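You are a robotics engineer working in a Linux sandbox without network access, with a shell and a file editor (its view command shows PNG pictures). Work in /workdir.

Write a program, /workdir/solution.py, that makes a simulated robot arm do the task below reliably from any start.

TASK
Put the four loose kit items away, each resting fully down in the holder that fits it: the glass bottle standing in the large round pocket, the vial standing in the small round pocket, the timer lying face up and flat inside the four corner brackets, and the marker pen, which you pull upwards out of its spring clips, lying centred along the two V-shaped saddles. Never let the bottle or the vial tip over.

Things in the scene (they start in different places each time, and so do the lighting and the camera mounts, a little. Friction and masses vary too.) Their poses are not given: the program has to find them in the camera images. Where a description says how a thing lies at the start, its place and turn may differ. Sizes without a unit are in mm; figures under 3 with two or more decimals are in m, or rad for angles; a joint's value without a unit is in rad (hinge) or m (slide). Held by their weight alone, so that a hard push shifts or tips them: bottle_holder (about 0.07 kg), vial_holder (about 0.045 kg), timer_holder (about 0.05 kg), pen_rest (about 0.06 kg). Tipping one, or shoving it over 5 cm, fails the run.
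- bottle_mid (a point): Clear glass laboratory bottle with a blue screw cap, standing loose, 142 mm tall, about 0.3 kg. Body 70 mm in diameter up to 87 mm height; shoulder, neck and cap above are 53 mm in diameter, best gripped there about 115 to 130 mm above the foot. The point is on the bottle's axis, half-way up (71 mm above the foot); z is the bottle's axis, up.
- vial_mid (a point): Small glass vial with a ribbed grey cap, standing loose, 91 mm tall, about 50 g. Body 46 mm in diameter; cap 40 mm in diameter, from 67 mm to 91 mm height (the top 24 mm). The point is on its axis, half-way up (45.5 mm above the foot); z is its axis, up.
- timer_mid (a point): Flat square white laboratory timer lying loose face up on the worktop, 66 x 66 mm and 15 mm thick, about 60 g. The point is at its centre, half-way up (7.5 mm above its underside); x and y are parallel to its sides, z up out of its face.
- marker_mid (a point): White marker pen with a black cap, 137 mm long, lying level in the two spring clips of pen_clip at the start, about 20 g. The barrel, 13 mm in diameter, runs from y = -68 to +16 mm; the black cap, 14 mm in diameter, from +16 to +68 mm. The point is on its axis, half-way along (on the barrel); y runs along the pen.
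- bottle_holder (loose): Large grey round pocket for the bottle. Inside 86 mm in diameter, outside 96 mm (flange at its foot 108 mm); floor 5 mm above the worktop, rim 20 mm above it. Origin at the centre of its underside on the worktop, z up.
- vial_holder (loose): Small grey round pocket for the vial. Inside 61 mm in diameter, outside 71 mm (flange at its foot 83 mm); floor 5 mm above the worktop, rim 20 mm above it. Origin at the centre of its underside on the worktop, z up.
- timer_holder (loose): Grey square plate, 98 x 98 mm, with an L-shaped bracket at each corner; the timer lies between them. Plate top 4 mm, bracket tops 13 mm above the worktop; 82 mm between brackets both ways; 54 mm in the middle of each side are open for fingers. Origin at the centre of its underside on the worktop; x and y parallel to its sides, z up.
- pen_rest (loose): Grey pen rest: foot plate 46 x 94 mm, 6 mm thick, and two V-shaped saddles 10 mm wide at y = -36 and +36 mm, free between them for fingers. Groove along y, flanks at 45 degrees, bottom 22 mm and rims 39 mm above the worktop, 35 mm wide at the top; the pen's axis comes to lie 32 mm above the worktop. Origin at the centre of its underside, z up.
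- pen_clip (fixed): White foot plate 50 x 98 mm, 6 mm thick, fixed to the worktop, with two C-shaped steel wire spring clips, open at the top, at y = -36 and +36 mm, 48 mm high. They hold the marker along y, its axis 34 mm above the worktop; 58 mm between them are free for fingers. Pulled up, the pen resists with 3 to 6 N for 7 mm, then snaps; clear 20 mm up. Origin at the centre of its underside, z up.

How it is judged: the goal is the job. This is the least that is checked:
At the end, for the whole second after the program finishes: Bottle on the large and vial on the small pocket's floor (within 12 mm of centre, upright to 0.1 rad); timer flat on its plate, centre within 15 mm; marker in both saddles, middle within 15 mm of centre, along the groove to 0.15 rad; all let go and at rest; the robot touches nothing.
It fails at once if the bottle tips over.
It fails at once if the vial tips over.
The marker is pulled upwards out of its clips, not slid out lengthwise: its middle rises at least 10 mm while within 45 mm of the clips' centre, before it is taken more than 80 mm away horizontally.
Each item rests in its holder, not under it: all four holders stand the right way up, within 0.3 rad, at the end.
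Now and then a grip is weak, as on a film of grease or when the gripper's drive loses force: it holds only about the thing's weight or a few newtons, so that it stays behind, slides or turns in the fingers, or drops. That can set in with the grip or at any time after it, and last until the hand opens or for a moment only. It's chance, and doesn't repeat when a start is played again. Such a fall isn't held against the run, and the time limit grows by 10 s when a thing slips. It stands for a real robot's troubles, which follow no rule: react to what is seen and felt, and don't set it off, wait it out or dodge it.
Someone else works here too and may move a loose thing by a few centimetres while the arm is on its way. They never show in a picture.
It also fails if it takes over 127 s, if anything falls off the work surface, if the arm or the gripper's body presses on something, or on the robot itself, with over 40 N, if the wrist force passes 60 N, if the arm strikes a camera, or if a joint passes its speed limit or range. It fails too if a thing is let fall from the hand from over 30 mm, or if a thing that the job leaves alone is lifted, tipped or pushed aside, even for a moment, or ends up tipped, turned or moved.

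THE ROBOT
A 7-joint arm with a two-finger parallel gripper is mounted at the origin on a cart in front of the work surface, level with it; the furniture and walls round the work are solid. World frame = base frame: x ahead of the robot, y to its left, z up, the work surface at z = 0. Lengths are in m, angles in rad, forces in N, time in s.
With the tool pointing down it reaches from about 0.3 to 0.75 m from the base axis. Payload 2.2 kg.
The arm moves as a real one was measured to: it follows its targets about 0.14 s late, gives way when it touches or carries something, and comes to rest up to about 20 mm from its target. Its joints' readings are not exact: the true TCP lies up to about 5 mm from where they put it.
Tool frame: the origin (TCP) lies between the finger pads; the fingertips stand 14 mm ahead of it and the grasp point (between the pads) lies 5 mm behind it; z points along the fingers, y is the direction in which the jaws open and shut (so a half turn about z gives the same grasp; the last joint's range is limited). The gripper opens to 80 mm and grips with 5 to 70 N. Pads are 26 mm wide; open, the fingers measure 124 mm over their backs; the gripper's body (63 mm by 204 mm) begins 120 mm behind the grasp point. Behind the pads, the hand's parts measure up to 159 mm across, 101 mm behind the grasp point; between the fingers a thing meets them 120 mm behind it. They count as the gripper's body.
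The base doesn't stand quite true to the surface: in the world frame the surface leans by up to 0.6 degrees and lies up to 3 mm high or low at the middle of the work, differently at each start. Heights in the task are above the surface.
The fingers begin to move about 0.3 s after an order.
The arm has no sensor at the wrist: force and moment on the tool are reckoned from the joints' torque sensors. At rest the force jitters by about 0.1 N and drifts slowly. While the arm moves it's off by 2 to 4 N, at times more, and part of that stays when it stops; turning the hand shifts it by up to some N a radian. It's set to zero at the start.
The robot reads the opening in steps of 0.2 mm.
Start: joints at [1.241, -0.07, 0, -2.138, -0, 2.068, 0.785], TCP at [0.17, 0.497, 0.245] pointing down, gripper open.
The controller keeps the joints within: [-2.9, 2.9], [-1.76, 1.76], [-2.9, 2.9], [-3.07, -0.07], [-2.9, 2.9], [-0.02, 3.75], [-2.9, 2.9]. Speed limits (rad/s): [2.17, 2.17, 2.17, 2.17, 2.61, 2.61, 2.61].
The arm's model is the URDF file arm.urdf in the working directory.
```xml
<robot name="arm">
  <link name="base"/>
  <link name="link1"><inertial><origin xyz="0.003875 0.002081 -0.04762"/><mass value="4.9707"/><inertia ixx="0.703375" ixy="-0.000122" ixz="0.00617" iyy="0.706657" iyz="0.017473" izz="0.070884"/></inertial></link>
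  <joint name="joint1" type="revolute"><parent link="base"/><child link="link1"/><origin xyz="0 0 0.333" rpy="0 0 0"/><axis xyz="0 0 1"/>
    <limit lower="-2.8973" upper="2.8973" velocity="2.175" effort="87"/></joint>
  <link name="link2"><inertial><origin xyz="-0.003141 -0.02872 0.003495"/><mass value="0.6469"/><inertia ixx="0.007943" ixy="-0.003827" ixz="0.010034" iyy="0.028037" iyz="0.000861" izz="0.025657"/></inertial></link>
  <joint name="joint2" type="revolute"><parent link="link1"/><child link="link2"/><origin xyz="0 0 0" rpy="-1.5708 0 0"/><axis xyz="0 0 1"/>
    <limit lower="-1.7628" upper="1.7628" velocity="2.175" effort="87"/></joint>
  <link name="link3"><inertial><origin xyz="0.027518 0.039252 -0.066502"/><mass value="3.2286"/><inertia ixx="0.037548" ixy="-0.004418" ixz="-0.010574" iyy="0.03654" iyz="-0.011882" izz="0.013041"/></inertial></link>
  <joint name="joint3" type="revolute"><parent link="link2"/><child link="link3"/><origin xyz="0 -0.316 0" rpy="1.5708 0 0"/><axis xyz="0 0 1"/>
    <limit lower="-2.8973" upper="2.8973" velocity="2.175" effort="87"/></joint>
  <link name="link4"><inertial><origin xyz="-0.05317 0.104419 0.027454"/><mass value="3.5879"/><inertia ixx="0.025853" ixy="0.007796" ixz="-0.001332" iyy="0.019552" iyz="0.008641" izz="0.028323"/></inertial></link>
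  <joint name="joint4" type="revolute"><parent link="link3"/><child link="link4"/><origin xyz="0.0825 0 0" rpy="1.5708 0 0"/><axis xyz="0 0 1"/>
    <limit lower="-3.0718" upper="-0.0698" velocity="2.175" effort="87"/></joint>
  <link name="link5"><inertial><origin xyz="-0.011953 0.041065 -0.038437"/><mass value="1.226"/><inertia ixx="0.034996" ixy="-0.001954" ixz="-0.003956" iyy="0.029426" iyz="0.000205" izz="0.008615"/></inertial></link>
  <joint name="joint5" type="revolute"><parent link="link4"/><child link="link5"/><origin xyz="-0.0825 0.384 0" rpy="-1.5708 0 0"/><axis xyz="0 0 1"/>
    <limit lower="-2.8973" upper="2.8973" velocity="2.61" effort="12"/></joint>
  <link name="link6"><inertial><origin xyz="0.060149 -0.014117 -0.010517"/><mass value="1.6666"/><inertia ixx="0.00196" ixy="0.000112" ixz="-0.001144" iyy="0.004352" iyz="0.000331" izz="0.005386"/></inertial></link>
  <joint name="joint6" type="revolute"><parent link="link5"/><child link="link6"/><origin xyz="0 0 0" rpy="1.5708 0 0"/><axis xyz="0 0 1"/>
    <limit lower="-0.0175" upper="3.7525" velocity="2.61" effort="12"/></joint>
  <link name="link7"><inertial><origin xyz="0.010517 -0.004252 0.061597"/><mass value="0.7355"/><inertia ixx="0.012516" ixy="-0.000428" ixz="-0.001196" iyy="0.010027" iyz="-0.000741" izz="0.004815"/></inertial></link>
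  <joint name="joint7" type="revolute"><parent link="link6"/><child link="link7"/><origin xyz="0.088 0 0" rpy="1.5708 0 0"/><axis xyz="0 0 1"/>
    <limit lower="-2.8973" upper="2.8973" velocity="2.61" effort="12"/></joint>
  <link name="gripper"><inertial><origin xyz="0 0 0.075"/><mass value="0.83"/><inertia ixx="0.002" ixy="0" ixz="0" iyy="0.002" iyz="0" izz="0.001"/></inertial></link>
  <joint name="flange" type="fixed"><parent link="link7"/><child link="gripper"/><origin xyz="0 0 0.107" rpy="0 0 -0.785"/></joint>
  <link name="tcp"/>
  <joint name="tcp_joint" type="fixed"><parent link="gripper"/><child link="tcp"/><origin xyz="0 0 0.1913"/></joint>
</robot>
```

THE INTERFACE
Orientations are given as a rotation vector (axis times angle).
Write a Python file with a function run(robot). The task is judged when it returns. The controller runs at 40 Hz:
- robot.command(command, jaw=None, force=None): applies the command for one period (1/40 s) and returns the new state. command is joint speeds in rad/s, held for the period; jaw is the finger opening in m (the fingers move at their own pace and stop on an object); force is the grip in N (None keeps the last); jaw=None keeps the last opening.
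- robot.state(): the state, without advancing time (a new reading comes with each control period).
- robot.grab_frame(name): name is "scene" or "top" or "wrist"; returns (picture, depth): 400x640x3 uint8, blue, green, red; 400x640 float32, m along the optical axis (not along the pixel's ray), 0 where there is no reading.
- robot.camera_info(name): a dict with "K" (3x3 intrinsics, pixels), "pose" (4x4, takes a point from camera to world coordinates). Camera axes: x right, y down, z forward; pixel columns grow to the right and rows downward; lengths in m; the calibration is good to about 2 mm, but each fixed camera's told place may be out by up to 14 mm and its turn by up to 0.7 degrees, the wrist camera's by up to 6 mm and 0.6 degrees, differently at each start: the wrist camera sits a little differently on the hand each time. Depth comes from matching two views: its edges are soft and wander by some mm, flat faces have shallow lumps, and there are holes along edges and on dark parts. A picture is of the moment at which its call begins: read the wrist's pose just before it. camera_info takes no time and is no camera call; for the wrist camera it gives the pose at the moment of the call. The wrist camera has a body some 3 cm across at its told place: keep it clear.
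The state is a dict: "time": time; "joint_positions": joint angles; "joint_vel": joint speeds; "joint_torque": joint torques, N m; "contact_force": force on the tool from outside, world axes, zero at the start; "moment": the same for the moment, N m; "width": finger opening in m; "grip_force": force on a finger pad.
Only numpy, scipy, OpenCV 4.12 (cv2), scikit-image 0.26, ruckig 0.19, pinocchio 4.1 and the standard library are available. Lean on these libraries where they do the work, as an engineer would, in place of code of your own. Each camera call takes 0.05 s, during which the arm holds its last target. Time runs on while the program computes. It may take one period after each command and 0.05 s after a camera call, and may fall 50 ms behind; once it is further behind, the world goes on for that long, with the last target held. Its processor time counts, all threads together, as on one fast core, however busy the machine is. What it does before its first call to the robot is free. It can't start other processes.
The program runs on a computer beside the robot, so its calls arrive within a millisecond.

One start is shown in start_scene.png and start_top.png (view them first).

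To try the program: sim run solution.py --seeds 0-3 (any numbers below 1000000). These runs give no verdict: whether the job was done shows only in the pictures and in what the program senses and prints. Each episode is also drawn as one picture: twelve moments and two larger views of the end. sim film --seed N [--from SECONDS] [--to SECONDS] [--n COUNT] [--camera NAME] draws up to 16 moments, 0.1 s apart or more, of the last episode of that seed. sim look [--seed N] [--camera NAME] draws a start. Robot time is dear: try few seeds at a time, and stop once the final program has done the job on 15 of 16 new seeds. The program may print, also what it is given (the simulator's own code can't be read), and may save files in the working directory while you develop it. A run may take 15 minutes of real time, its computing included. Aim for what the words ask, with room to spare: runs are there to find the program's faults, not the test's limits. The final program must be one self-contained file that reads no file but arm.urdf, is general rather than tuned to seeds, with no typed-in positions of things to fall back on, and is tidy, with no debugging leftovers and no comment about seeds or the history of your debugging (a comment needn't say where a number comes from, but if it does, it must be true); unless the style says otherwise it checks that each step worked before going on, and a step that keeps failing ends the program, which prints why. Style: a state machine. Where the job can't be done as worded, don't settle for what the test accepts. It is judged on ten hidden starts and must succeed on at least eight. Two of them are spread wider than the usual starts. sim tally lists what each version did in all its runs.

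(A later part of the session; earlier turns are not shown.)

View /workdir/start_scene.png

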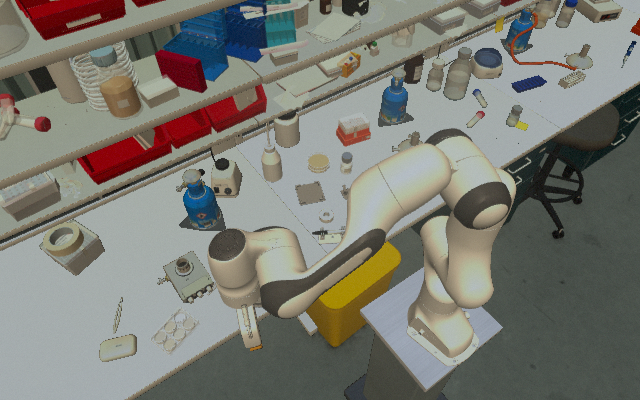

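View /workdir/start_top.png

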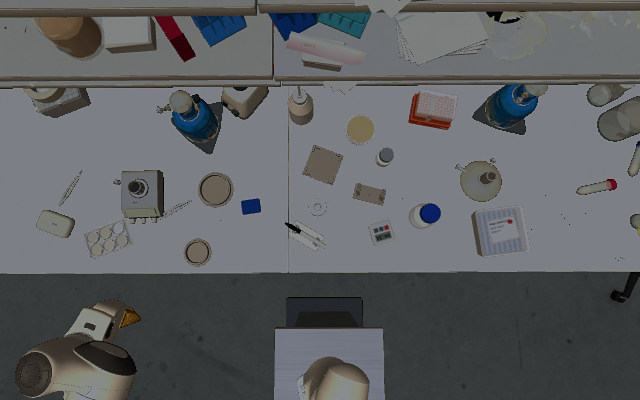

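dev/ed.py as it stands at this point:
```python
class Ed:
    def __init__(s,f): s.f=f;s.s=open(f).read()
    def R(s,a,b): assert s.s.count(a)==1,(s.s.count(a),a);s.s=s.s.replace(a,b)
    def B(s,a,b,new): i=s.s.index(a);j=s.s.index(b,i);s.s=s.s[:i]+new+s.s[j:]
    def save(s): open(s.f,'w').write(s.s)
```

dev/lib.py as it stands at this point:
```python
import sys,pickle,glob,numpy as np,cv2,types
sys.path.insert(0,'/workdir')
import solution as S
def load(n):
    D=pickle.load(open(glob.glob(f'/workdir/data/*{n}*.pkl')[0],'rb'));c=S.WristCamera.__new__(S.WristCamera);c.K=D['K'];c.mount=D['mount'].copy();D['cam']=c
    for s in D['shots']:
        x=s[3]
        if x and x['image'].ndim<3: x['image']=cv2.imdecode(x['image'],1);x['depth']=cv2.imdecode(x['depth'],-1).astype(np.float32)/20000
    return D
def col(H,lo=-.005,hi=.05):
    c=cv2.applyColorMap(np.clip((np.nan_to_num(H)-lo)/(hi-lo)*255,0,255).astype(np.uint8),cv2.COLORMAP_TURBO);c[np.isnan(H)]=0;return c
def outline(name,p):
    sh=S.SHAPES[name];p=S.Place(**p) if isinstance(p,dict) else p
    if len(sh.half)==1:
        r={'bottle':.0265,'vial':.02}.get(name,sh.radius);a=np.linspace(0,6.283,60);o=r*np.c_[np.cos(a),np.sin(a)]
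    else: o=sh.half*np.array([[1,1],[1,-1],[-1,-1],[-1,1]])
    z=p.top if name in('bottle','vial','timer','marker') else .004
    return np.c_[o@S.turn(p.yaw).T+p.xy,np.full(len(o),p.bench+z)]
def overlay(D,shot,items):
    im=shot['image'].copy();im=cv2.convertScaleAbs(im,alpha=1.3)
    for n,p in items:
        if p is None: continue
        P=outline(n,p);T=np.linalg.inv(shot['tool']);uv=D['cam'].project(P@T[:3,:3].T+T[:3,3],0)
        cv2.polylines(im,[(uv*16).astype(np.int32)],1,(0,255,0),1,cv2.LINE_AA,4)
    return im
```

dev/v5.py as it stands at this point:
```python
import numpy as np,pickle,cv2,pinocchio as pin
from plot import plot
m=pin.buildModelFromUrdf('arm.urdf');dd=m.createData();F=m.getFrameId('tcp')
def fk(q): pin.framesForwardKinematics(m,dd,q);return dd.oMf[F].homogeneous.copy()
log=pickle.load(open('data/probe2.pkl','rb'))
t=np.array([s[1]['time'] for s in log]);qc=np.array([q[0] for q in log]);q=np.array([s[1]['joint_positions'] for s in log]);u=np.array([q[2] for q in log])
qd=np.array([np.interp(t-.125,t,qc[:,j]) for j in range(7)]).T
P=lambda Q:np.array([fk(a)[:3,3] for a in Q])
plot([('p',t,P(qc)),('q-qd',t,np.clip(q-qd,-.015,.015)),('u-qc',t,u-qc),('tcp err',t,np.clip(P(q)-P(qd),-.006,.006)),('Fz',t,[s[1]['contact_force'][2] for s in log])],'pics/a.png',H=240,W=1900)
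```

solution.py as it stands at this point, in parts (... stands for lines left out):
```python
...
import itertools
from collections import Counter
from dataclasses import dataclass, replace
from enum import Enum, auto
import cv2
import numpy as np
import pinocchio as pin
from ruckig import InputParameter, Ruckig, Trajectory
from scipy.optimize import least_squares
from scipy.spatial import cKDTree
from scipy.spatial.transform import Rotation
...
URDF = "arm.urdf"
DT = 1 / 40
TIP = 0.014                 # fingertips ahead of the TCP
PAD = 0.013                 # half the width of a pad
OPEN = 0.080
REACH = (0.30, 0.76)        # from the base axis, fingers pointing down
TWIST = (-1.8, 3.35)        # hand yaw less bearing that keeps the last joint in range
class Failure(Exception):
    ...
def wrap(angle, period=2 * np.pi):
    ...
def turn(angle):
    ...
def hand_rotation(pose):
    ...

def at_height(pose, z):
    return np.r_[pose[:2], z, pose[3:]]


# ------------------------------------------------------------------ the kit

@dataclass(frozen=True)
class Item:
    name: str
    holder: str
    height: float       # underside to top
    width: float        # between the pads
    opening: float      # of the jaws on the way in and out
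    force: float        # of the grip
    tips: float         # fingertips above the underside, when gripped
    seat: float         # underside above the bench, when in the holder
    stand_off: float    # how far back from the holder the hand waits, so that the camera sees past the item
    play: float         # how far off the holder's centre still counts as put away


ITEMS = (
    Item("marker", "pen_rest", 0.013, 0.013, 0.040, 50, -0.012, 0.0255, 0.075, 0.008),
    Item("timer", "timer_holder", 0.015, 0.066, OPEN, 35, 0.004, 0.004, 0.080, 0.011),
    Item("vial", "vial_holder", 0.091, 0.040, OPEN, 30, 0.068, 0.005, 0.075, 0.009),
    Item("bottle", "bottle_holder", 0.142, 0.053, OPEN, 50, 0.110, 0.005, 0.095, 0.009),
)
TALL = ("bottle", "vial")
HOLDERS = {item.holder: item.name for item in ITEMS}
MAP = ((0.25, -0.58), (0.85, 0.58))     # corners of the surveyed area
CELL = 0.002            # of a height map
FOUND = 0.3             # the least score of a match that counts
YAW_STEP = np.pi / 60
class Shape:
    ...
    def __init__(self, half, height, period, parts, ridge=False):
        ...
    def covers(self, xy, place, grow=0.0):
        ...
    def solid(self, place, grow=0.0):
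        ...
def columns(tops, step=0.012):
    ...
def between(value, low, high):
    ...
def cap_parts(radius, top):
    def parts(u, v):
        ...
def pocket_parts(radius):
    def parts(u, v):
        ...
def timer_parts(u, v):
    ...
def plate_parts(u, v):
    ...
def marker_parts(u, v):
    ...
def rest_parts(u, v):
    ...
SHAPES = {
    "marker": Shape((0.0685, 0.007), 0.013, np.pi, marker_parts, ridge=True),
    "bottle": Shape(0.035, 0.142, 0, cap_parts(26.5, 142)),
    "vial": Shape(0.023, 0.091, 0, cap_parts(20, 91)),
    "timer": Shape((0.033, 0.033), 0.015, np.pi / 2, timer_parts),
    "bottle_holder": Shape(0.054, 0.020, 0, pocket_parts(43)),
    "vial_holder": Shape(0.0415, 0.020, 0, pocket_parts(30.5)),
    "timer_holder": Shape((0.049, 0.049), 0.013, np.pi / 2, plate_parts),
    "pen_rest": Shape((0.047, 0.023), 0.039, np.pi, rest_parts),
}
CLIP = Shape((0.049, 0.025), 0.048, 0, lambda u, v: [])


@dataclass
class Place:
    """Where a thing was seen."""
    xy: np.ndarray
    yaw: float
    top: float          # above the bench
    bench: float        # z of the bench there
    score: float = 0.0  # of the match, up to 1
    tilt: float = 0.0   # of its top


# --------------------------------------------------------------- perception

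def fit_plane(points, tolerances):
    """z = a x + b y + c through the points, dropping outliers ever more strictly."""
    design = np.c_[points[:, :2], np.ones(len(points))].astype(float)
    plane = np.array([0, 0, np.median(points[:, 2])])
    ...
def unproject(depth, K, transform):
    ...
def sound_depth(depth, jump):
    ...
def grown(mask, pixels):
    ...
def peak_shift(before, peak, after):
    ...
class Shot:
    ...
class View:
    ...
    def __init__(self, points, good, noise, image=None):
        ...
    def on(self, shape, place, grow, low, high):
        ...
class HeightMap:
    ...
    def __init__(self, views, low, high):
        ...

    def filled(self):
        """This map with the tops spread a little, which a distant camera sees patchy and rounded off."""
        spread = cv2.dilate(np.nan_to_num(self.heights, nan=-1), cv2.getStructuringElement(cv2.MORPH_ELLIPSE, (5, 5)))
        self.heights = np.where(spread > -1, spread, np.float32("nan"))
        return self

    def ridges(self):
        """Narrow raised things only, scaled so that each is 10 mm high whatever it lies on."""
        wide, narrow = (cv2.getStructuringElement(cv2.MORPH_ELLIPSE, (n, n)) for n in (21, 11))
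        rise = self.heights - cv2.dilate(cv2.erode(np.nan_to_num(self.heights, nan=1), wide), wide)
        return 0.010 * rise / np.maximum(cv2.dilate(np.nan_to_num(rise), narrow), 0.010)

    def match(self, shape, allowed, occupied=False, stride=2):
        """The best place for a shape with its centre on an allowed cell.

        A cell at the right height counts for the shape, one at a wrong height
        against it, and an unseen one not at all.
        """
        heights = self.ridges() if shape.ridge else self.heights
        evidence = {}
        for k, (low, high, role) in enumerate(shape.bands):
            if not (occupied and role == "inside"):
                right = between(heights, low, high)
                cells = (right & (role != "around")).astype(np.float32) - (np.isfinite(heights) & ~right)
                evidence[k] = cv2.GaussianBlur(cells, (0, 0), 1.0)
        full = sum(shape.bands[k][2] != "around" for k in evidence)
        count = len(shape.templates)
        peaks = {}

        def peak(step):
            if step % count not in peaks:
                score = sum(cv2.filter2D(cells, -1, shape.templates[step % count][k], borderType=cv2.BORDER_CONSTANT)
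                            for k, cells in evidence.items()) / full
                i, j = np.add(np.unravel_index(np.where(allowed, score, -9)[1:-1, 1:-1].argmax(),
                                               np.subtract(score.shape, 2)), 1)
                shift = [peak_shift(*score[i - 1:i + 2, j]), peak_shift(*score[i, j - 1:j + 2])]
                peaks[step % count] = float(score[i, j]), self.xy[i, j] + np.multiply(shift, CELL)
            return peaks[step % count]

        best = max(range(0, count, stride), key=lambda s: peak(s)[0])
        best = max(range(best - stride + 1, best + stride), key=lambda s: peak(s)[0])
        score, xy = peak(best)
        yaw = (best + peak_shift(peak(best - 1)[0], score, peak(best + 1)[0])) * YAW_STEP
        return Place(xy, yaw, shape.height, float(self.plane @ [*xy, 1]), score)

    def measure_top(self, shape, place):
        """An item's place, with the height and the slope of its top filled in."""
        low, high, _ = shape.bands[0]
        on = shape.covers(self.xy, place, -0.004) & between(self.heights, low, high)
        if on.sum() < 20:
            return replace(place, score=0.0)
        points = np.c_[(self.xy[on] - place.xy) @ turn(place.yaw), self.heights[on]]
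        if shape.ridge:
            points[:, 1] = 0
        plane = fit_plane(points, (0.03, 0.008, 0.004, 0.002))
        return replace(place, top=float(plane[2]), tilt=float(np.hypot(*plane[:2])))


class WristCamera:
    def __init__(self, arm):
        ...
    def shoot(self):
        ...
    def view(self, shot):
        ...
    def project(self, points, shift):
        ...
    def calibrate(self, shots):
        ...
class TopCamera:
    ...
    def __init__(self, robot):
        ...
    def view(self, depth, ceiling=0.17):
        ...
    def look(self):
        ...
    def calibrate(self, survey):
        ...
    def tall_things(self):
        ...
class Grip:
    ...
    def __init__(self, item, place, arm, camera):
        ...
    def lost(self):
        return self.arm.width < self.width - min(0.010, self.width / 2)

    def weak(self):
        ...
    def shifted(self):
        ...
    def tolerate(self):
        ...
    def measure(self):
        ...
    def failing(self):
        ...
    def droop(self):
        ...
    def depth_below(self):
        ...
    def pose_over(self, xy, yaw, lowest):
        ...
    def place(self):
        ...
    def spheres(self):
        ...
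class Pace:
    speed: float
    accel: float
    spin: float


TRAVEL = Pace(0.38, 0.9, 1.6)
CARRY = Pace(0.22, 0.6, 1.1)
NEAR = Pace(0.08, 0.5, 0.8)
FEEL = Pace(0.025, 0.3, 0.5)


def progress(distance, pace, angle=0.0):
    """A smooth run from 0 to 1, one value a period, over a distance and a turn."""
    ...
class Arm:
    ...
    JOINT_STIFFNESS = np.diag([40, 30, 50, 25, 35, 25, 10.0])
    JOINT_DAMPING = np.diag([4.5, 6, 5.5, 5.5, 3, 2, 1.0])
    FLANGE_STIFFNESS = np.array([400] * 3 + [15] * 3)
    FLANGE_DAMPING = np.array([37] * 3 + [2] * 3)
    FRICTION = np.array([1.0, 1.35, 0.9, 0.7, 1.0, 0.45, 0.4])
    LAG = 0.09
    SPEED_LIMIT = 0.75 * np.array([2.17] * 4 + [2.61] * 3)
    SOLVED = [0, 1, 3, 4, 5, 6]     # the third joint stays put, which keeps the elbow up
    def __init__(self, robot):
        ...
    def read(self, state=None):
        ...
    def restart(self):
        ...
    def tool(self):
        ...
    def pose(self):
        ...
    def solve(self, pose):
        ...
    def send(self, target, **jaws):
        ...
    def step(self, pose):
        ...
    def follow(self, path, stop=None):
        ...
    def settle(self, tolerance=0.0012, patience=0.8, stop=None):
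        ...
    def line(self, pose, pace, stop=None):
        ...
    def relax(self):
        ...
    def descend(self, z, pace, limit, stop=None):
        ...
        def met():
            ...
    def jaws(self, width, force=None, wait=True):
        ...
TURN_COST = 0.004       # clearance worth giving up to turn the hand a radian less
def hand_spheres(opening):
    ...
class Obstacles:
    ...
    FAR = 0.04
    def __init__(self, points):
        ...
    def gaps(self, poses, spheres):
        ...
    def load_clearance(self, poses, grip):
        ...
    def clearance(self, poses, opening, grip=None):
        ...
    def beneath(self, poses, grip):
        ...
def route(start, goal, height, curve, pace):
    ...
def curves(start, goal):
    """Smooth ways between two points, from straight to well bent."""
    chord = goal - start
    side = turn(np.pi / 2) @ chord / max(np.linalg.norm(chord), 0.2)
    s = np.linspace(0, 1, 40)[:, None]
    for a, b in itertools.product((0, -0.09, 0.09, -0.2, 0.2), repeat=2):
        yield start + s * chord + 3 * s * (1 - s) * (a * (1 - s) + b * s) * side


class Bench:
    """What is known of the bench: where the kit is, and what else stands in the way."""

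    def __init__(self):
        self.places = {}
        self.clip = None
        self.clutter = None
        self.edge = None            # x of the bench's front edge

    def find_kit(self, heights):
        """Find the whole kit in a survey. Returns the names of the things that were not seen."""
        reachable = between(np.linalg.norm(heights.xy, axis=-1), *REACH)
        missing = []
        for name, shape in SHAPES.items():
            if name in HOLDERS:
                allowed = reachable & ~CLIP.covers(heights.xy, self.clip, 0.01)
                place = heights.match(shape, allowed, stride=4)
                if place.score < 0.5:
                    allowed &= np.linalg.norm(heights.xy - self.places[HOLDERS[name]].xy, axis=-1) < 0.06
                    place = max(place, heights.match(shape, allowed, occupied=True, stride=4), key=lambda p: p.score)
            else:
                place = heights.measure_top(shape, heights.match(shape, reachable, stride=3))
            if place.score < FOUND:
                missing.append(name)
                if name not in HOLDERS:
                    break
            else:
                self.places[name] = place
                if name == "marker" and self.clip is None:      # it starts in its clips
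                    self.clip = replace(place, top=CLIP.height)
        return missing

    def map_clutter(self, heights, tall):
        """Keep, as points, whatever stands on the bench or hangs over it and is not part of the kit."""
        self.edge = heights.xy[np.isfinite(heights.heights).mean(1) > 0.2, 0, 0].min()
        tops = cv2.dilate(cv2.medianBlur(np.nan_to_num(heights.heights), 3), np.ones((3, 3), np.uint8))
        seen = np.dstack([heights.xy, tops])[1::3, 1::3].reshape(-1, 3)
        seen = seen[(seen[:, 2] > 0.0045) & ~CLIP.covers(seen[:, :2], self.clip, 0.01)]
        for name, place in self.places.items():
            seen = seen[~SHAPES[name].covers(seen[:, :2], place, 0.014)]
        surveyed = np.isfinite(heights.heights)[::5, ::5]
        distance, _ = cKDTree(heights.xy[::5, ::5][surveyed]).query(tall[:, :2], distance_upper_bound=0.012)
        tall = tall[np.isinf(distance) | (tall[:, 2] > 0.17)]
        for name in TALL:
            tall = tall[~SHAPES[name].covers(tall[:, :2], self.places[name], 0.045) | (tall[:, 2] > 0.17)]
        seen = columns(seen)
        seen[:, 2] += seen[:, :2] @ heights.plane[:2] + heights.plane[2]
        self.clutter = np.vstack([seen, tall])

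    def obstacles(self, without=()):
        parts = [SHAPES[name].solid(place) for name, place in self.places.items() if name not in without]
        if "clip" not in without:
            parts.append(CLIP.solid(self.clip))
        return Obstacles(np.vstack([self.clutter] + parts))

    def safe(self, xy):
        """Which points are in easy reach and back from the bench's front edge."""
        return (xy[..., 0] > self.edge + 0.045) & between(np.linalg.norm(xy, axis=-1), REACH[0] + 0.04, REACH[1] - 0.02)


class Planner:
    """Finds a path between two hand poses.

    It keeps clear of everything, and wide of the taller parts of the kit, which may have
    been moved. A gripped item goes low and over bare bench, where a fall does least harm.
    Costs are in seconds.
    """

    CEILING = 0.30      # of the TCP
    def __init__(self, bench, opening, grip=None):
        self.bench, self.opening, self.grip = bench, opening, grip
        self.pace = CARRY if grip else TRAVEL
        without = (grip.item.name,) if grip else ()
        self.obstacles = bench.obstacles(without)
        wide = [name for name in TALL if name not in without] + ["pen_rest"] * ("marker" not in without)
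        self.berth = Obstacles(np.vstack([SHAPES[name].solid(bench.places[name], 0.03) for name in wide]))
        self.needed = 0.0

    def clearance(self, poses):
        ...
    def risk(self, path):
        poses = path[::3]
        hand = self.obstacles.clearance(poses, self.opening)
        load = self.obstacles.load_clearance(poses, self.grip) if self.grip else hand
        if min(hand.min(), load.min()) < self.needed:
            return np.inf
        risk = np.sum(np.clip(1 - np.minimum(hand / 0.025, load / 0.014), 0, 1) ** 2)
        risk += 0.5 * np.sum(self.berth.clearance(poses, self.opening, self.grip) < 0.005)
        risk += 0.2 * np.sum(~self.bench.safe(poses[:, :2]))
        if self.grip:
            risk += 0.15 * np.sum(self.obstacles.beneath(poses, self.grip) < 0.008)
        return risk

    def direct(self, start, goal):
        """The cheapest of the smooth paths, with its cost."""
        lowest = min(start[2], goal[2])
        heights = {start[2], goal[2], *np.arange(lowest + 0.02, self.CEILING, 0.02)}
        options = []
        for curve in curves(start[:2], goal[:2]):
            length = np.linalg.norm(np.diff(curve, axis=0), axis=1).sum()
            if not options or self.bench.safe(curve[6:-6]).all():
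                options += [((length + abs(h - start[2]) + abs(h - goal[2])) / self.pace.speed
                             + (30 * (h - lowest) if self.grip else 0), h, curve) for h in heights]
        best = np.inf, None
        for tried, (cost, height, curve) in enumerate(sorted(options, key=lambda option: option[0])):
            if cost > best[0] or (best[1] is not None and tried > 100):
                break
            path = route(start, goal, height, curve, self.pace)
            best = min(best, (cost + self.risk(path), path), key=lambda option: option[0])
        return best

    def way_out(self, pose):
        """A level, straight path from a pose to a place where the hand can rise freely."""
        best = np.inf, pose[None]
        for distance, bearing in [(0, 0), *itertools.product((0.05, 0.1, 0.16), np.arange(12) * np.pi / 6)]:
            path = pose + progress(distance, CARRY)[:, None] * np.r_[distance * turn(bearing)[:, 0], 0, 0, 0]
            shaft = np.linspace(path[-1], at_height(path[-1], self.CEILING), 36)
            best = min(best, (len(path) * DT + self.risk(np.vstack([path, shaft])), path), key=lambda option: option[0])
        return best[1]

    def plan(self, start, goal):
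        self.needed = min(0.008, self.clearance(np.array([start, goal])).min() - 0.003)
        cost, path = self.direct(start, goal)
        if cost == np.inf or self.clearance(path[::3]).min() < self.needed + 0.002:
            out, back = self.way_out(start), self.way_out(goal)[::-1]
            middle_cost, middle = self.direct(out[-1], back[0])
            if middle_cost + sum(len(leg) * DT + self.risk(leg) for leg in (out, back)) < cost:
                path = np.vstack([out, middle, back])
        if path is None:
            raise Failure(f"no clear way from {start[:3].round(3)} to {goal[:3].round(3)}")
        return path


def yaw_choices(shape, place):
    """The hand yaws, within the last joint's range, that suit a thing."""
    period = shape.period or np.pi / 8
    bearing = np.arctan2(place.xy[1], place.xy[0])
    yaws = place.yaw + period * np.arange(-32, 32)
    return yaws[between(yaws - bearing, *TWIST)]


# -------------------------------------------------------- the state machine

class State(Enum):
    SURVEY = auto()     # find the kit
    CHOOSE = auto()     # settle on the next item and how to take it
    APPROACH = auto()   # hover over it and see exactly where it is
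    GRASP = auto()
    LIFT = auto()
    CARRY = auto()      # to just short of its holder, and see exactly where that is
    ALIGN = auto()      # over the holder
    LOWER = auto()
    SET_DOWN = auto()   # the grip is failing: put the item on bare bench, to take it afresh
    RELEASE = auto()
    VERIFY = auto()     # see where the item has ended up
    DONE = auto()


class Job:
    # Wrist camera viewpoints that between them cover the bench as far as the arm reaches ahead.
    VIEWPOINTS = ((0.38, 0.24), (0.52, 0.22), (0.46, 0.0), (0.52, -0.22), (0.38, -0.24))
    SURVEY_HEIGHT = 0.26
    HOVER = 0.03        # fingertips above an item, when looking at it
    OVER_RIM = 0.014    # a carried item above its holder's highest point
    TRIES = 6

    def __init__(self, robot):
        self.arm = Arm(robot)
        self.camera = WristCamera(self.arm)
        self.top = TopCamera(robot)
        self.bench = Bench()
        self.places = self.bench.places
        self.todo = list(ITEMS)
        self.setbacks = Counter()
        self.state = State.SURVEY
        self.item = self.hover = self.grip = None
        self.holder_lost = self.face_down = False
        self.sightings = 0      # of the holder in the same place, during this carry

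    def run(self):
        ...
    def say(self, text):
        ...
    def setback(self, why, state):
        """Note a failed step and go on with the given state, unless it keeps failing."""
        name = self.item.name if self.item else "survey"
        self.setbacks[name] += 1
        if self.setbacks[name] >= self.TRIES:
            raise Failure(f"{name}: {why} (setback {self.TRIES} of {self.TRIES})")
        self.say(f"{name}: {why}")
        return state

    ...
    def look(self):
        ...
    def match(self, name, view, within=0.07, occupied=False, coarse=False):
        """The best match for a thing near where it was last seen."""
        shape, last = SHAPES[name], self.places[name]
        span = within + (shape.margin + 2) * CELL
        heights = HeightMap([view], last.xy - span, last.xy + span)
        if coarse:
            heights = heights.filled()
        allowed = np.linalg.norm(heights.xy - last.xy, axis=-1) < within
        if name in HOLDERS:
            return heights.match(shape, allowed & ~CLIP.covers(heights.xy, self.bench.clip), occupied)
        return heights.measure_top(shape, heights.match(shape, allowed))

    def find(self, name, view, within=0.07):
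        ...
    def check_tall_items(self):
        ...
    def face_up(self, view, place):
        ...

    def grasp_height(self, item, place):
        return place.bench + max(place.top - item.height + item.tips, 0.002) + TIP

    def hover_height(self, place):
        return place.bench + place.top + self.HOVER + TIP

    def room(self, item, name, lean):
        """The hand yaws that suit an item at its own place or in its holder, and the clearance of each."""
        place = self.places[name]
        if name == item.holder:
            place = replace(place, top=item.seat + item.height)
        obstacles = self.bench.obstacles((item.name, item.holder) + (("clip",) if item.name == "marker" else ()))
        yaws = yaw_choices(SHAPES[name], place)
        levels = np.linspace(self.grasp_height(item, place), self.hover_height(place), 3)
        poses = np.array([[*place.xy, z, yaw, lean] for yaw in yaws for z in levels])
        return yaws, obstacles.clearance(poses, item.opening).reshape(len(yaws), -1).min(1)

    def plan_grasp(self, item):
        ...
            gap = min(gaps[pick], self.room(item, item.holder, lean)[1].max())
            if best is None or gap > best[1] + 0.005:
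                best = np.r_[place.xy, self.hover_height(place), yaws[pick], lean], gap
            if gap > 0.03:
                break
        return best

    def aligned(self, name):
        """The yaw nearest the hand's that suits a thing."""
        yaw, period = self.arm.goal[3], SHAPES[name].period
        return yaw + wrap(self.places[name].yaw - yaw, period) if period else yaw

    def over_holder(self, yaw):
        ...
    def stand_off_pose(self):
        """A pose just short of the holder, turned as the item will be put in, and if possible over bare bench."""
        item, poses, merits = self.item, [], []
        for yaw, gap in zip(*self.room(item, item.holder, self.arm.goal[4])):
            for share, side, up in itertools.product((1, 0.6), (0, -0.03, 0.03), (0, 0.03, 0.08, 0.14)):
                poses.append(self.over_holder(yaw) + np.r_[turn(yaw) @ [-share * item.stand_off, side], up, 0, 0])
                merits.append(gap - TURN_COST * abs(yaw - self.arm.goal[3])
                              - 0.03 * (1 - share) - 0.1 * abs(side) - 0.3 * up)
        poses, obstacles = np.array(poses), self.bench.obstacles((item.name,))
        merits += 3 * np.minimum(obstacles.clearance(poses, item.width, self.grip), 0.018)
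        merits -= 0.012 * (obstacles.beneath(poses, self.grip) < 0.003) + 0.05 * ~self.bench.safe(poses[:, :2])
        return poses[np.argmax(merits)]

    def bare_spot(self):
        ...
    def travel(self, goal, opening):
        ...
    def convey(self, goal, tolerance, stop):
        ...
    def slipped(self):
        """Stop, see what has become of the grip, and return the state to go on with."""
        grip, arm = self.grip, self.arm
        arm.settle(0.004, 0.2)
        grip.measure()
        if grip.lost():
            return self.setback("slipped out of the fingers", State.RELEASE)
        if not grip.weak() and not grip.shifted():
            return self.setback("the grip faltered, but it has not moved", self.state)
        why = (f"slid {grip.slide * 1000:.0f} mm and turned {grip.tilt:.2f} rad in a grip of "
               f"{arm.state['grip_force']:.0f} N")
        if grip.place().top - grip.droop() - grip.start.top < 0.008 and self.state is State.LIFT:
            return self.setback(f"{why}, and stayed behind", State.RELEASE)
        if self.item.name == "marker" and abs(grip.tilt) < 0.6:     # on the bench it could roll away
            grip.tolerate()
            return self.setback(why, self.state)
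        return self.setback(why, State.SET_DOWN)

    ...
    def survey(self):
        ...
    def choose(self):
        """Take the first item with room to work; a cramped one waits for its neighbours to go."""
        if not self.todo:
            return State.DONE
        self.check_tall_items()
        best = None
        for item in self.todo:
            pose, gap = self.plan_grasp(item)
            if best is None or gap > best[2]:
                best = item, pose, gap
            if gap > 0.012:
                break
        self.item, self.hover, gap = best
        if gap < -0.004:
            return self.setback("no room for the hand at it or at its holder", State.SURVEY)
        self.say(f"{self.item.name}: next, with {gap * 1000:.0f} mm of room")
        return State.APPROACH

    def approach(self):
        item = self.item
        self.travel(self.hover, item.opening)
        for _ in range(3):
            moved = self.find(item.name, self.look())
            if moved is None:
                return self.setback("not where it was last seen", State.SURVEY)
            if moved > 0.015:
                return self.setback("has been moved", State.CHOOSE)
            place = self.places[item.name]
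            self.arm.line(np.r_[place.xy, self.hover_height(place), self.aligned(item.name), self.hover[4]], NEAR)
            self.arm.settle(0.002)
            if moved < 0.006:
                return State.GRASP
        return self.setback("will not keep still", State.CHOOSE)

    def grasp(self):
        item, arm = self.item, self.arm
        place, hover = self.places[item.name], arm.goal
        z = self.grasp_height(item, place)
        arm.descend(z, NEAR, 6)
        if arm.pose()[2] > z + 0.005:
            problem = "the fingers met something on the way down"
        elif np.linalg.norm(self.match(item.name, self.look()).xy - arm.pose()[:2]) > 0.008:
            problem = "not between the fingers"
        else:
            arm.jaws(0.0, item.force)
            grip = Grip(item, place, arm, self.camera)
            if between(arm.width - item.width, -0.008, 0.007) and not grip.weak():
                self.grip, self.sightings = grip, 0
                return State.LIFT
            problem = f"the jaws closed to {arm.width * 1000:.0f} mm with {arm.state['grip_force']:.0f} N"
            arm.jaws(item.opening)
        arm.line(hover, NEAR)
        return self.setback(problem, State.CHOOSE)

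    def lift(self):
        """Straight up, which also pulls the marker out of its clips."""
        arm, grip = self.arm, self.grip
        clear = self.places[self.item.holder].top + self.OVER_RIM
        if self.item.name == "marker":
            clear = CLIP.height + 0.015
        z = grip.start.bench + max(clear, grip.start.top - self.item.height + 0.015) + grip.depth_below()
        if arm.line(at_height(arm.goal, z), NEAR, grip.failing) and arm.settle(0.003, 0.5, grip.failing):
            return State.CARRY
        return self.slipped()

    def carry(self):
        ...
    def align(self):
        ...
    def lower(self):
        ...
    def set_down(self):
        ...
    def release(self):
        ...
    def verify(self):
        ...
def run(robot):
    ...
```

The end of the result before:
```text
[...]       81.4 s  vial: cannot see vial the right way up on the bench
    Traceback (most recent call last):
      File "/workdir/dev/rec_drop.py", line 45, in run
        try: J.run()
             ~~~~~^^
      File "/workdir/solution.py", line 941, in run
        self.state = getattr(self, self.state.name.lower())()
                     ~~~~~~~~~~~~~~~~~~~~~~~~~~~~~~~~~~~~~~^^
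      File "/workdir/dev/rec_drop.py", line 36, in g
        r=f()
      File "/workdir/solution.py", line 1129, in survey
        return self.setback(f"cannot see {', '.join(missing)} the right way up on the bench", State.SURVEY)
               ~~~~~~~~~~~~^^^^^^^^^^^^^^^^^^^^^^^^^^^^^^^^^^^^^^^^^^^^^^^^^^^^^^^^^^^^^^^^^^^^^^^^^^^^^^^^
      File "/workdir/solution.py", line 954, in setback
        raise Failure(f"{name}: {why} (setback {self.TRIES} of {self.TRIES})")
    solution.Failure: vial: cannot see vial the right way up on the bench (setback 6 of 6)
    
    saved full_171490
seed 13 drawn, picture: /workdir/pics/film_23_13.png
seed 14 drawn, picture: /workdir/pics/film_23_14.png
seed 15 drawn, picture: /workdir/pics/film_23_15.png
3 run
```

```bash
cd /workdir; sim film --seed 13 --from 21.8 --to 25.5 --n 12 --camera wrist; sim film --seed 14 --from 73.4 --to 75.0 --n 12 --camera wrist; sim film --seed 15 --from 59.7 --to 61.3 --n 12 --camera wrist; ls -t pics | head -4
```

View /workdir/pics/film_23_13.png

```text
picture: /workdir/pics/part_1_13.png
picture: /workdir/pics/part_2_14.png
picture: /workdir/pics/part_3_15.png
part_3_15.png
part_2_14.png
part_1_13.png
film_23_15.png
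```

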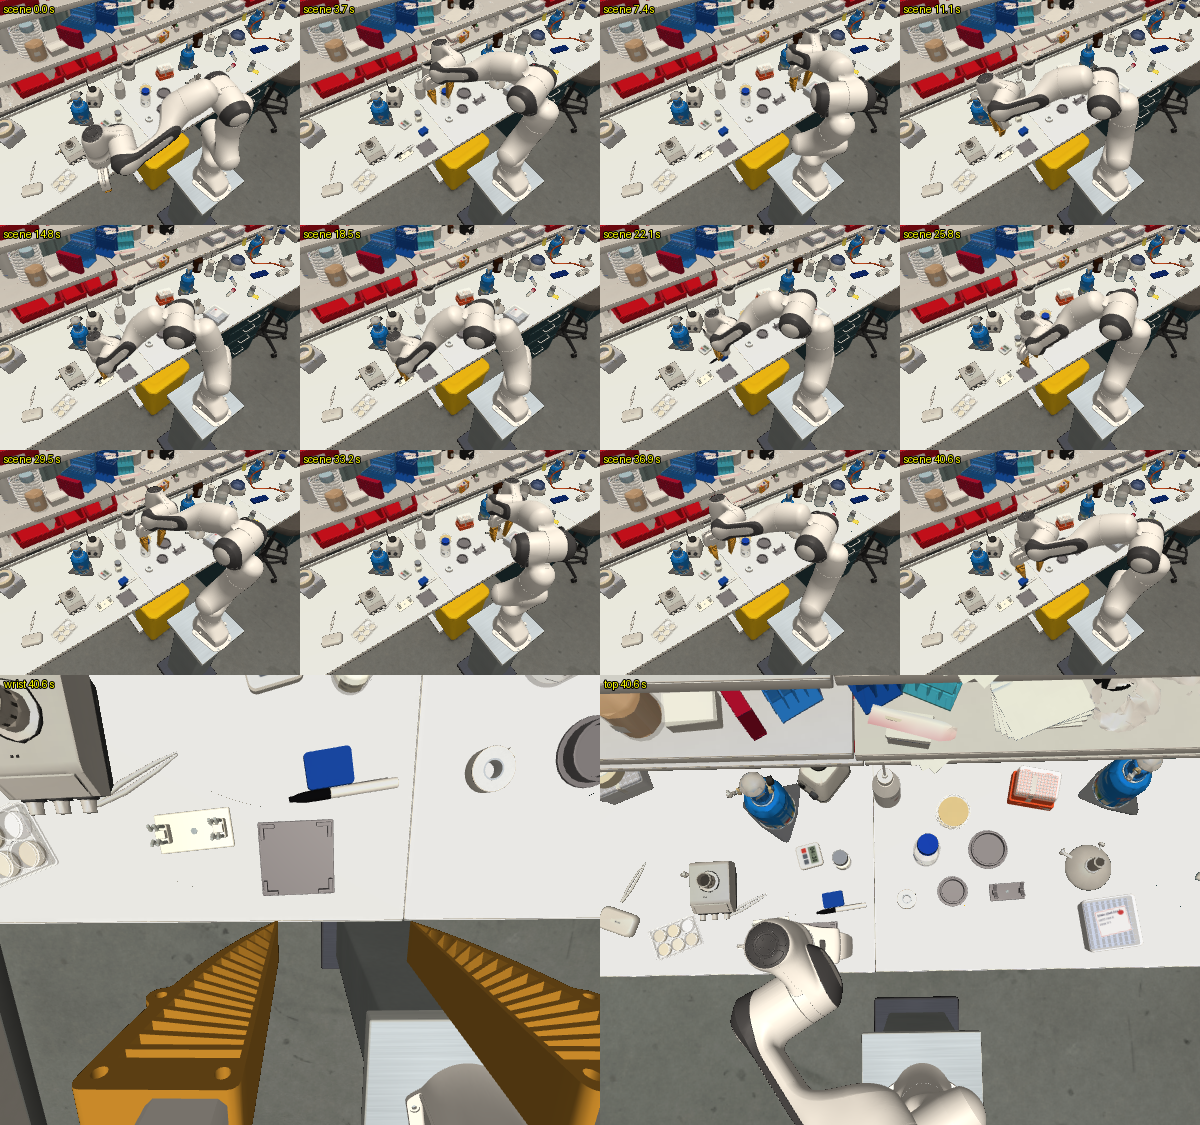

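View /workdir/pics/part_2_14.png

View /workdir/pics/part_3_15.png

View /workdir/pics/part_1_13.png

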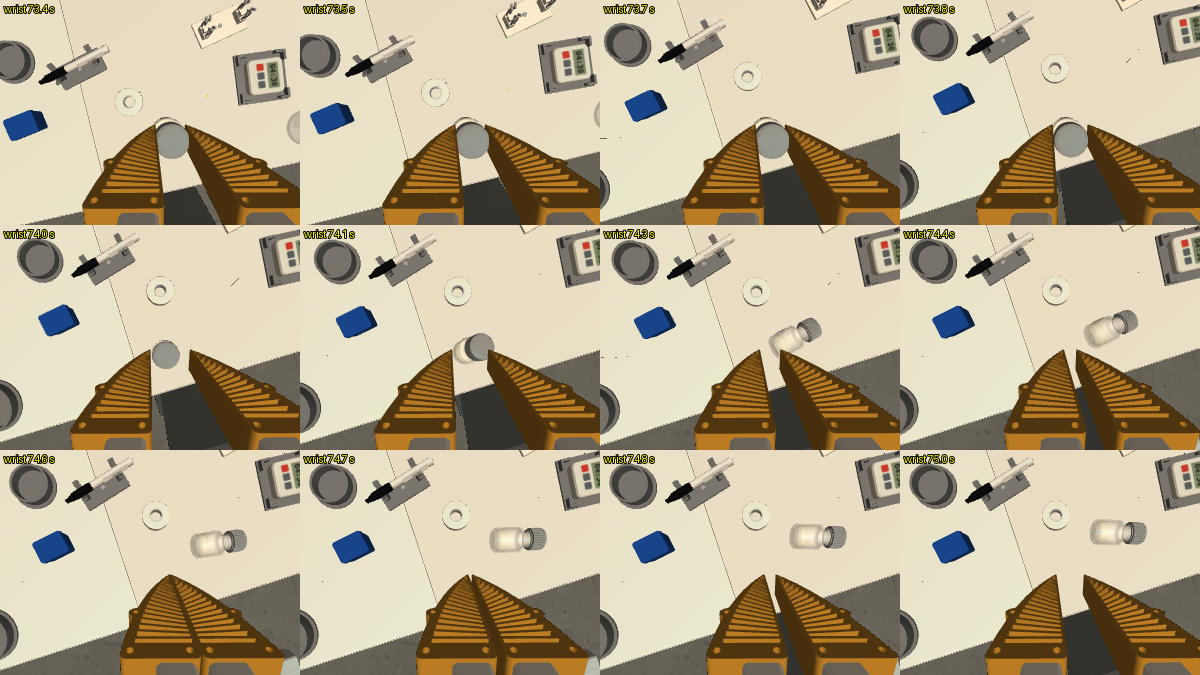

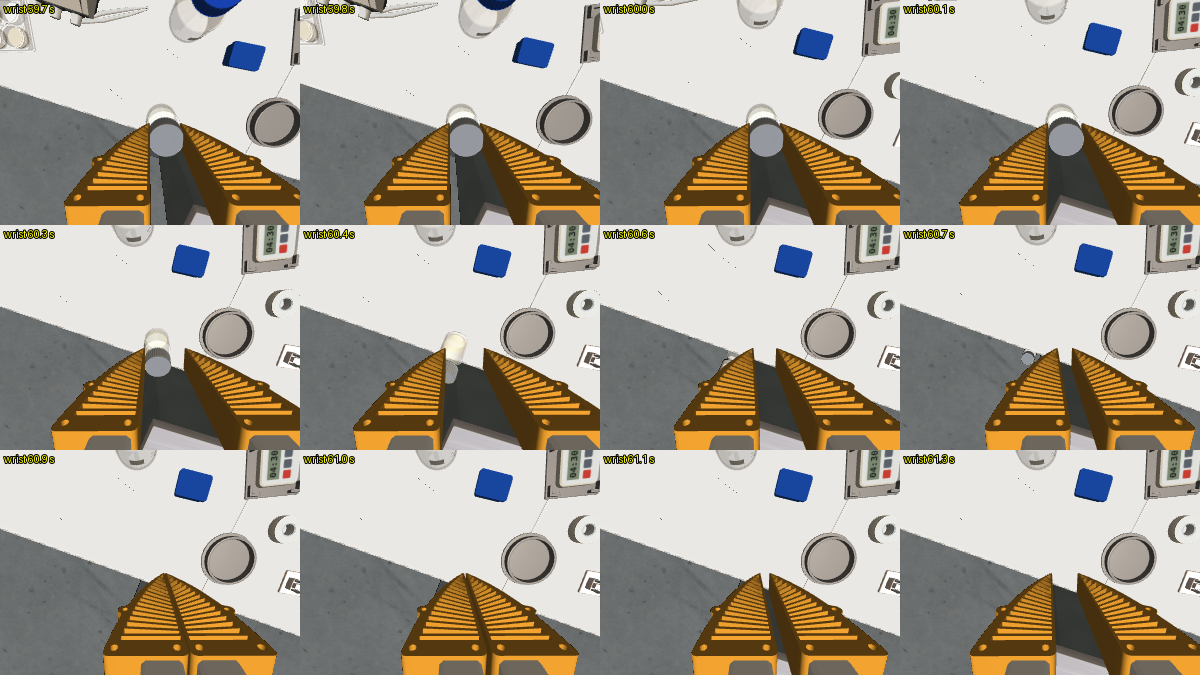

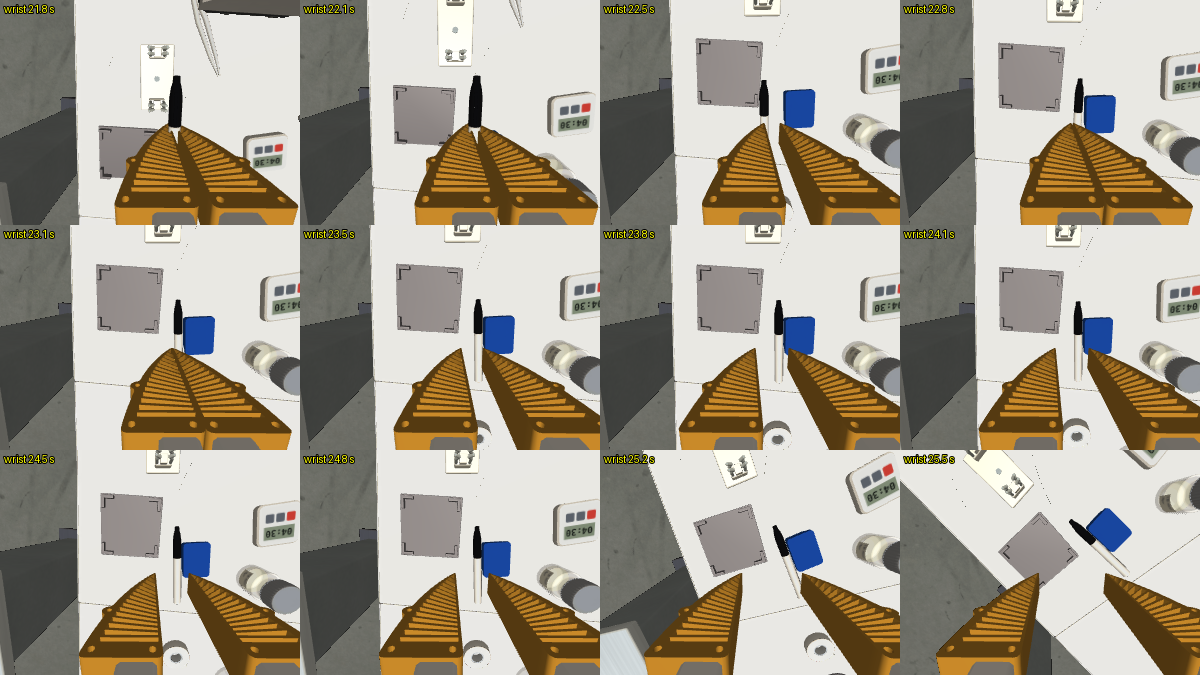

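```bash
cd /workdir; python - <<'E'
import sys;sys.path.insert(0,'dev')
from ed import Ed
e=Ed('solution.py');R,B=e.R,e.B
R("0.013, 0.013, 0.040, 50","0.013, 0.013, 0.034, 50")
R("CARRY = Pace(0.22, 0.6, 1.1)","CARRY = Pace(0.20, 0.6, 1.1)\nCARRY_TALL = Pace(0.13, 0.4, 1.0)")
R("        self.pace = CARRY if grip else TRAVEL\n","""        self.pace, self.height_cost = TRAVEL, 0
        if grip:
            self.pace, self.height_cost = (CARRY_TALL, 250) if grip.item.name in TALL else (CARRY, 40)
""")
B("        wide = [name for","        self.needed = 0.0",'''        self.berth = Obstacles(np.vstack([SHAPES[name].solid(bench.places[name], 0.03)
                                          for name in TALL if name not in without]))
''')
R("wide of the taller parts of the kit, which may have","wide of the bottle and the vial, which may have")
B("        heights = {start[2], goal[2]","        best = np.inf, None",'''        rises = (0.012, 0.025, 0.04, 0.06, 0.08, 0.10, 0.125, 0.15, 0.18, 0.21, 0.24)
        heights = {start[2], goal[2], *(lowest + rise for rise in rises if lowest + rise < self.CEILING)}
        options = []
        for curve in curves(start[:2], goal[:2]):
            length = np.linalg.norm(np.diff(curve, axis=0), axis=1).sum()
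            if not options or self.bench.safe(curve[6:-6]).all():
                options += [((length + abs(h - start[2]) + abs(h - goal[2])) / self.pace.speed
                             + self.height_cost * (h - lowest), h, curve) for h in heights]
''')
R("(0, -0.09, 0.09, -0.2, 0.2)","(0, -0.07, 0.07, -0.15, 0.15, -0.28, 0.28)")
R("tried > 100","tried > 150")
R("        poses = path[::3]\n        hand =","        poses = path[::self.stride]\n        hand =")
R("        self.needed = 0.0\n","        self.stride = round(0.028 / (self.pace.speed * DT))     # between the poses that are checked\n        self.needed = 0.0\n")
R("        return risk\n","        return risk * self.stride / 3\n")
R("0.028 / (self.pace","0.02 / (self.pace")
R("self.clearance(path[::3])","self.clearance(path[::self.stride])")
R("path = pose + progress(distance, CARRY)","path = pose + progress(distance, self.pace)")
R("at_height(path[-1], self.CEILING), 36)","at_height(path[-1], self.CEILING), 12 * self.stride)")
R("        return self.arm.width < self.width - min(0.010, self.width / 2)\n","""        closed = self.arm.width < self.width - min(0.010, self.width / 2)
        return closed or self.slide > self.item.height - self.item.tips
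""")
# marker next to other things
R('''    def ridges(self):
        """Narrow raised things only, scaled so that each is 10 mm high whatever it lies on."""
''','''    def ridges(self, ceiling):
        """Narrow raised things below a ceiling, scaled so that each is 10 mm high whatever it lies on."""
        heights = np.where(self.heights < ceiling, self.heights, np.float32("nan"))
''')
R("rise = self.heights - cv2.dilate(cv2.erode(np.nan_to_num(self.heights, nan=1), wide), wide)","rise = heights - cv2.dilate(cv2.erode(np.nan_to_num(heights, nan=1), wide), wide)")
R("def match(self, shape, allowed, occupied=False, stride=2):","def match(self, shape, allowed, occupied=False, stride=2, ceiling=1.0):")
R("self.ridges() if","self.ridges(ceiling) if")
B("    def measure_top","        low, high, _ =",'''    def match_item(self, shape, allowed, stride=2):
        """The best place for an item, with the height and the slope of its top."""
        place = self.match(shape, allowed, stride=stride)
        if shape.ridge and place.score < 0.45:      # it may lie on the bench against something taller
            lying = self.match(shape, allowed, stride=stride, ceiling=shape.height + 0.005)
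            place = max(place, lying, key=lambda p: p.score)
''')
R("heights.measure_top(shape, heights.match(shape, reachable, stride=3))","heights.match_item(shape, reachable, stride=3)")
R("heights.measure_top(shape, heights.match(shape, allowed))","heights.match_item(shape, allowed)")
B("    def room(self","    def aligned",'''    def room(self, item, place, lean):
        """The hand yaws that suit an item at a place, and the clearance of each."""
        at_clip = item.name == "marker" and place.top > 0.025
        holder = self.places[item.holder]
        in_holder = np.linalg.norm(place.xy - holder.xy) < 0.02
        obstacles = self.bench.obstacles([item.name] + ["clip"] * at_clip + [item.holder] * bool(in_holder))
        yaws = yaw_choices(SHAPES[item.name], place)
        levels = np.linspace(self.grasp_height(item, place), self.hover_height(place), 3)
        poses = np.array([[*place.xy, z, yaw, lean] for yaw in yaws for z in levels])
        return yaws, obstacles.clearance(poses, item.opening).reshape(len(yaws), -1).min(1)

    def room_in_holder(self, item, lean):
        return self.room(item, replace(self.places[item.holder], top=item.seat + item.height), lean)

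    def plan_grasp(self, item):
        """The best way to take an item.

        A bottle or a vial may be taken with the hand leaning, to keep the wrist off the
        shelves. A marker that has fallen against something may be taken off centre.
        """
        place, grasps = self.places[item.name], []
        ways = [(0.0, 0.0)]
        if item.name in TALL:
            ways += [(0.22, 0.0)]
        elif item.name == "marker" and place.top < 0.025:
            ways += [(0.0, shift) for shift in (-0.012, 0.012, -0.03, 0.03, -0.045, 0.045)]
        for lean, shift in ways:
            spot = replace(place, xy=place.xy + shift * turn(place.yaw)[:, 0])
            yaws, gaps = self.room(item, spot, lean)
            k = np.argmax(gaps - TURN_COST * np.abs(yaws - self.arm.goal[3]))
            gap = min(gaps[k], self.room_in_holder(item, lean)[1].max())
            grasps.append(Grasp(item, yaws[k], lean, float((spot.xy - place.xy) @ turn(yaws[k])[:, 0]), gap))
            if gap > (0.03 if item.name in TALL else 0.004):
                break
        return max(grasps, key=lambda grasp: grasp.room - 0.02 * grasp.lean - 0.05 * abs(grasp.shift))

    def over_item(self, yaw):
        place = self.places[self.item.name]
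        return np.r_[place.xy + self.way.shift * turn(yaw)[:, 0], self.hover_height(place), yaw, self.way.lean]

''')
R("zip(*self.room(item, item.holder, self.arm.goal[4]))","zip(*self.room_in_holder(item, self.way.lean))")
R('''class Job:
''','''@dataclass
class Grasp:
    """A way to take an item."""
    item: Item
    yaw: float
    lean: float
    shift: float    # of the hand from the item's centre, along the pads
    room: float     # the least clearance of the pick and the placement


class Job:
''')
R("self.item = self.hover = self.grip = None","self.item = self.way = self.grip = None")
B("        best = None\n        for item in self.todo","        return State.APPROACH",'''        ways = []
        for item in self.todo:
            ways.append(self.plan_grasp(item))
            if ways[-1].room > 0.012:
                break
        self.way = max(ways, key=lambda way: way.room)
        self.item = self.way.item
        if self.way.room < -0.004:
            return self.setback("no room for the hand at it or at its holder", State.SURVEY)
        self.say(f"{self.item.name}: next, with {self.way.room * 1000:.0f} mm of room")
''')
R("self.travel(self.hover, item.opening)","self.travel(self.over_item(self.way.yaw), item.opening)")
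R('''            place = self.places[item.name]
            self.arm.line(np.r_[place.xy, self.hover_height(place), self.aligned(item.name), self.hover[4]], NEAR)
''','''            self.arm.line(self.over_item(self.aligned(item.name)), NEAR)
''')
R("self.look()).xy - arm.pose()[:2]) > 0.008","self.look()).xy - place.xy) > 0.008")
R('''            return State.CARRY
        return self.slipped()
''','''            return State.CARRY if abs(grip.along) < 0.016 else State.SET_DOWN
        return self.slipped()
''')
R("# the grip is failing: put the item on bare bench, to take it afresh","# the grip will not do: put the item on bare bench, to take it afresh")
B("        self.setbacks[name] += 1","        self.say(f\"{name}: {why}\")",'''        self.setbacks[name, self.state] += 1
        if self.setbacks[name, self.state] >= self.TRIES:
            raise Failure(f"{self.state.name} has failed {self.TRIES} times; {name}: {why}")
''')
R("TRIES = 6","TRIES = 5")
R('''        if grip.lost():
            return self.setback("slipped out''','''        if grip.lost():
            return self.setback("slipped out''')
e.save()
E
cat > dev/v10.py <<'E'
from lib import *
D=load('441163');sh=[s for s in D['shots'] if s[1]=='survey']
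for k in (5,10):
    H=S.HeightMap([D['cam'].view(S.Shot(**s[3])) for s in sh[k:k+5]],*S.MAP);al=S.between(np.linalg.norm(H.xy,axis=-1),.3,.76);p=H.match_item(S.SHAPES['marker'],al,3);print(p)
    print(' runner up',H.match_item(S.SHAPES['marker'],al&(np.linalg.norm(H.xy-p.xy,axis=-1)>.09),3))
for n in ('441163','130328'):
  D=load(n);e=[e for e in D['events'] if e[1]=='find' and D['shots'][e[4]][1]=='verify'][0];s=D['shots'][e[4]][3]
  H=S.HeightMap([D['cam'].view(S.Shot(**s))],*S.MAP);p=H.match_item(S.SHAPES['marker'],np.linalg.norm(H.xy-s['tool'][:2,3],axis=-1)<.12);print(p);cv2.imwrite(f'pics/{n}.png',overlay(D,s,[('marker',p)]))
cv2.imwrite('pics/a.png',np.hstack([cv2.imread(f'pics/{n}.png') for n in ('441163','130328')]))
E
python dev/v10.py
```

View /workdir/pics/a.png

```text
Place(xy=array([0.48824998, 0.20906681]), yaw=1.697218074452268, top=0.013394908165911717, bench=-0.0017136269674697662, score=0.12094859778881073, tilt=0.012333256557718641)
 runner up Place(xy=array([ 0.43990686, -0.53233573]), yaw=1.257271923911863, top=0.06557361012008686, bench=0.0012794783720750363, score=5.968780187274182e-16, tilt=0.0050296681723941295)
Place(xy=array([0.48681122, 0.20982531]), yaw=1.712552002433723, top=0.013369327598599387, bench=-0.0017307604567286374, score=0.13839924335479736, tilt=0.008151869850690838)
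 runner up Place(xy=array([ 0.39579726, -0.55184877]), yaw=1.8846163511727738, top=0.06530366502379716, bench=0.0010998663009602365, score=5.940947214022997e-16, tilt=0.002869914304641137)
Place(xy=array([0.50216573, 0.21963784]), yaw=2.060666833069683, top=0.03399768870083248, bench=0.00040761971433082205, score=0.05346290022134781, tilt=0.3940482162615783)
Place(xy=array([0.61806655, 0.0118292 ]), yaw=1.8377560383273623, top=0.024295698301788952, bench=0.00072116174442278, score=0.15092001855373383, tilt=0.1663967861919322)
```

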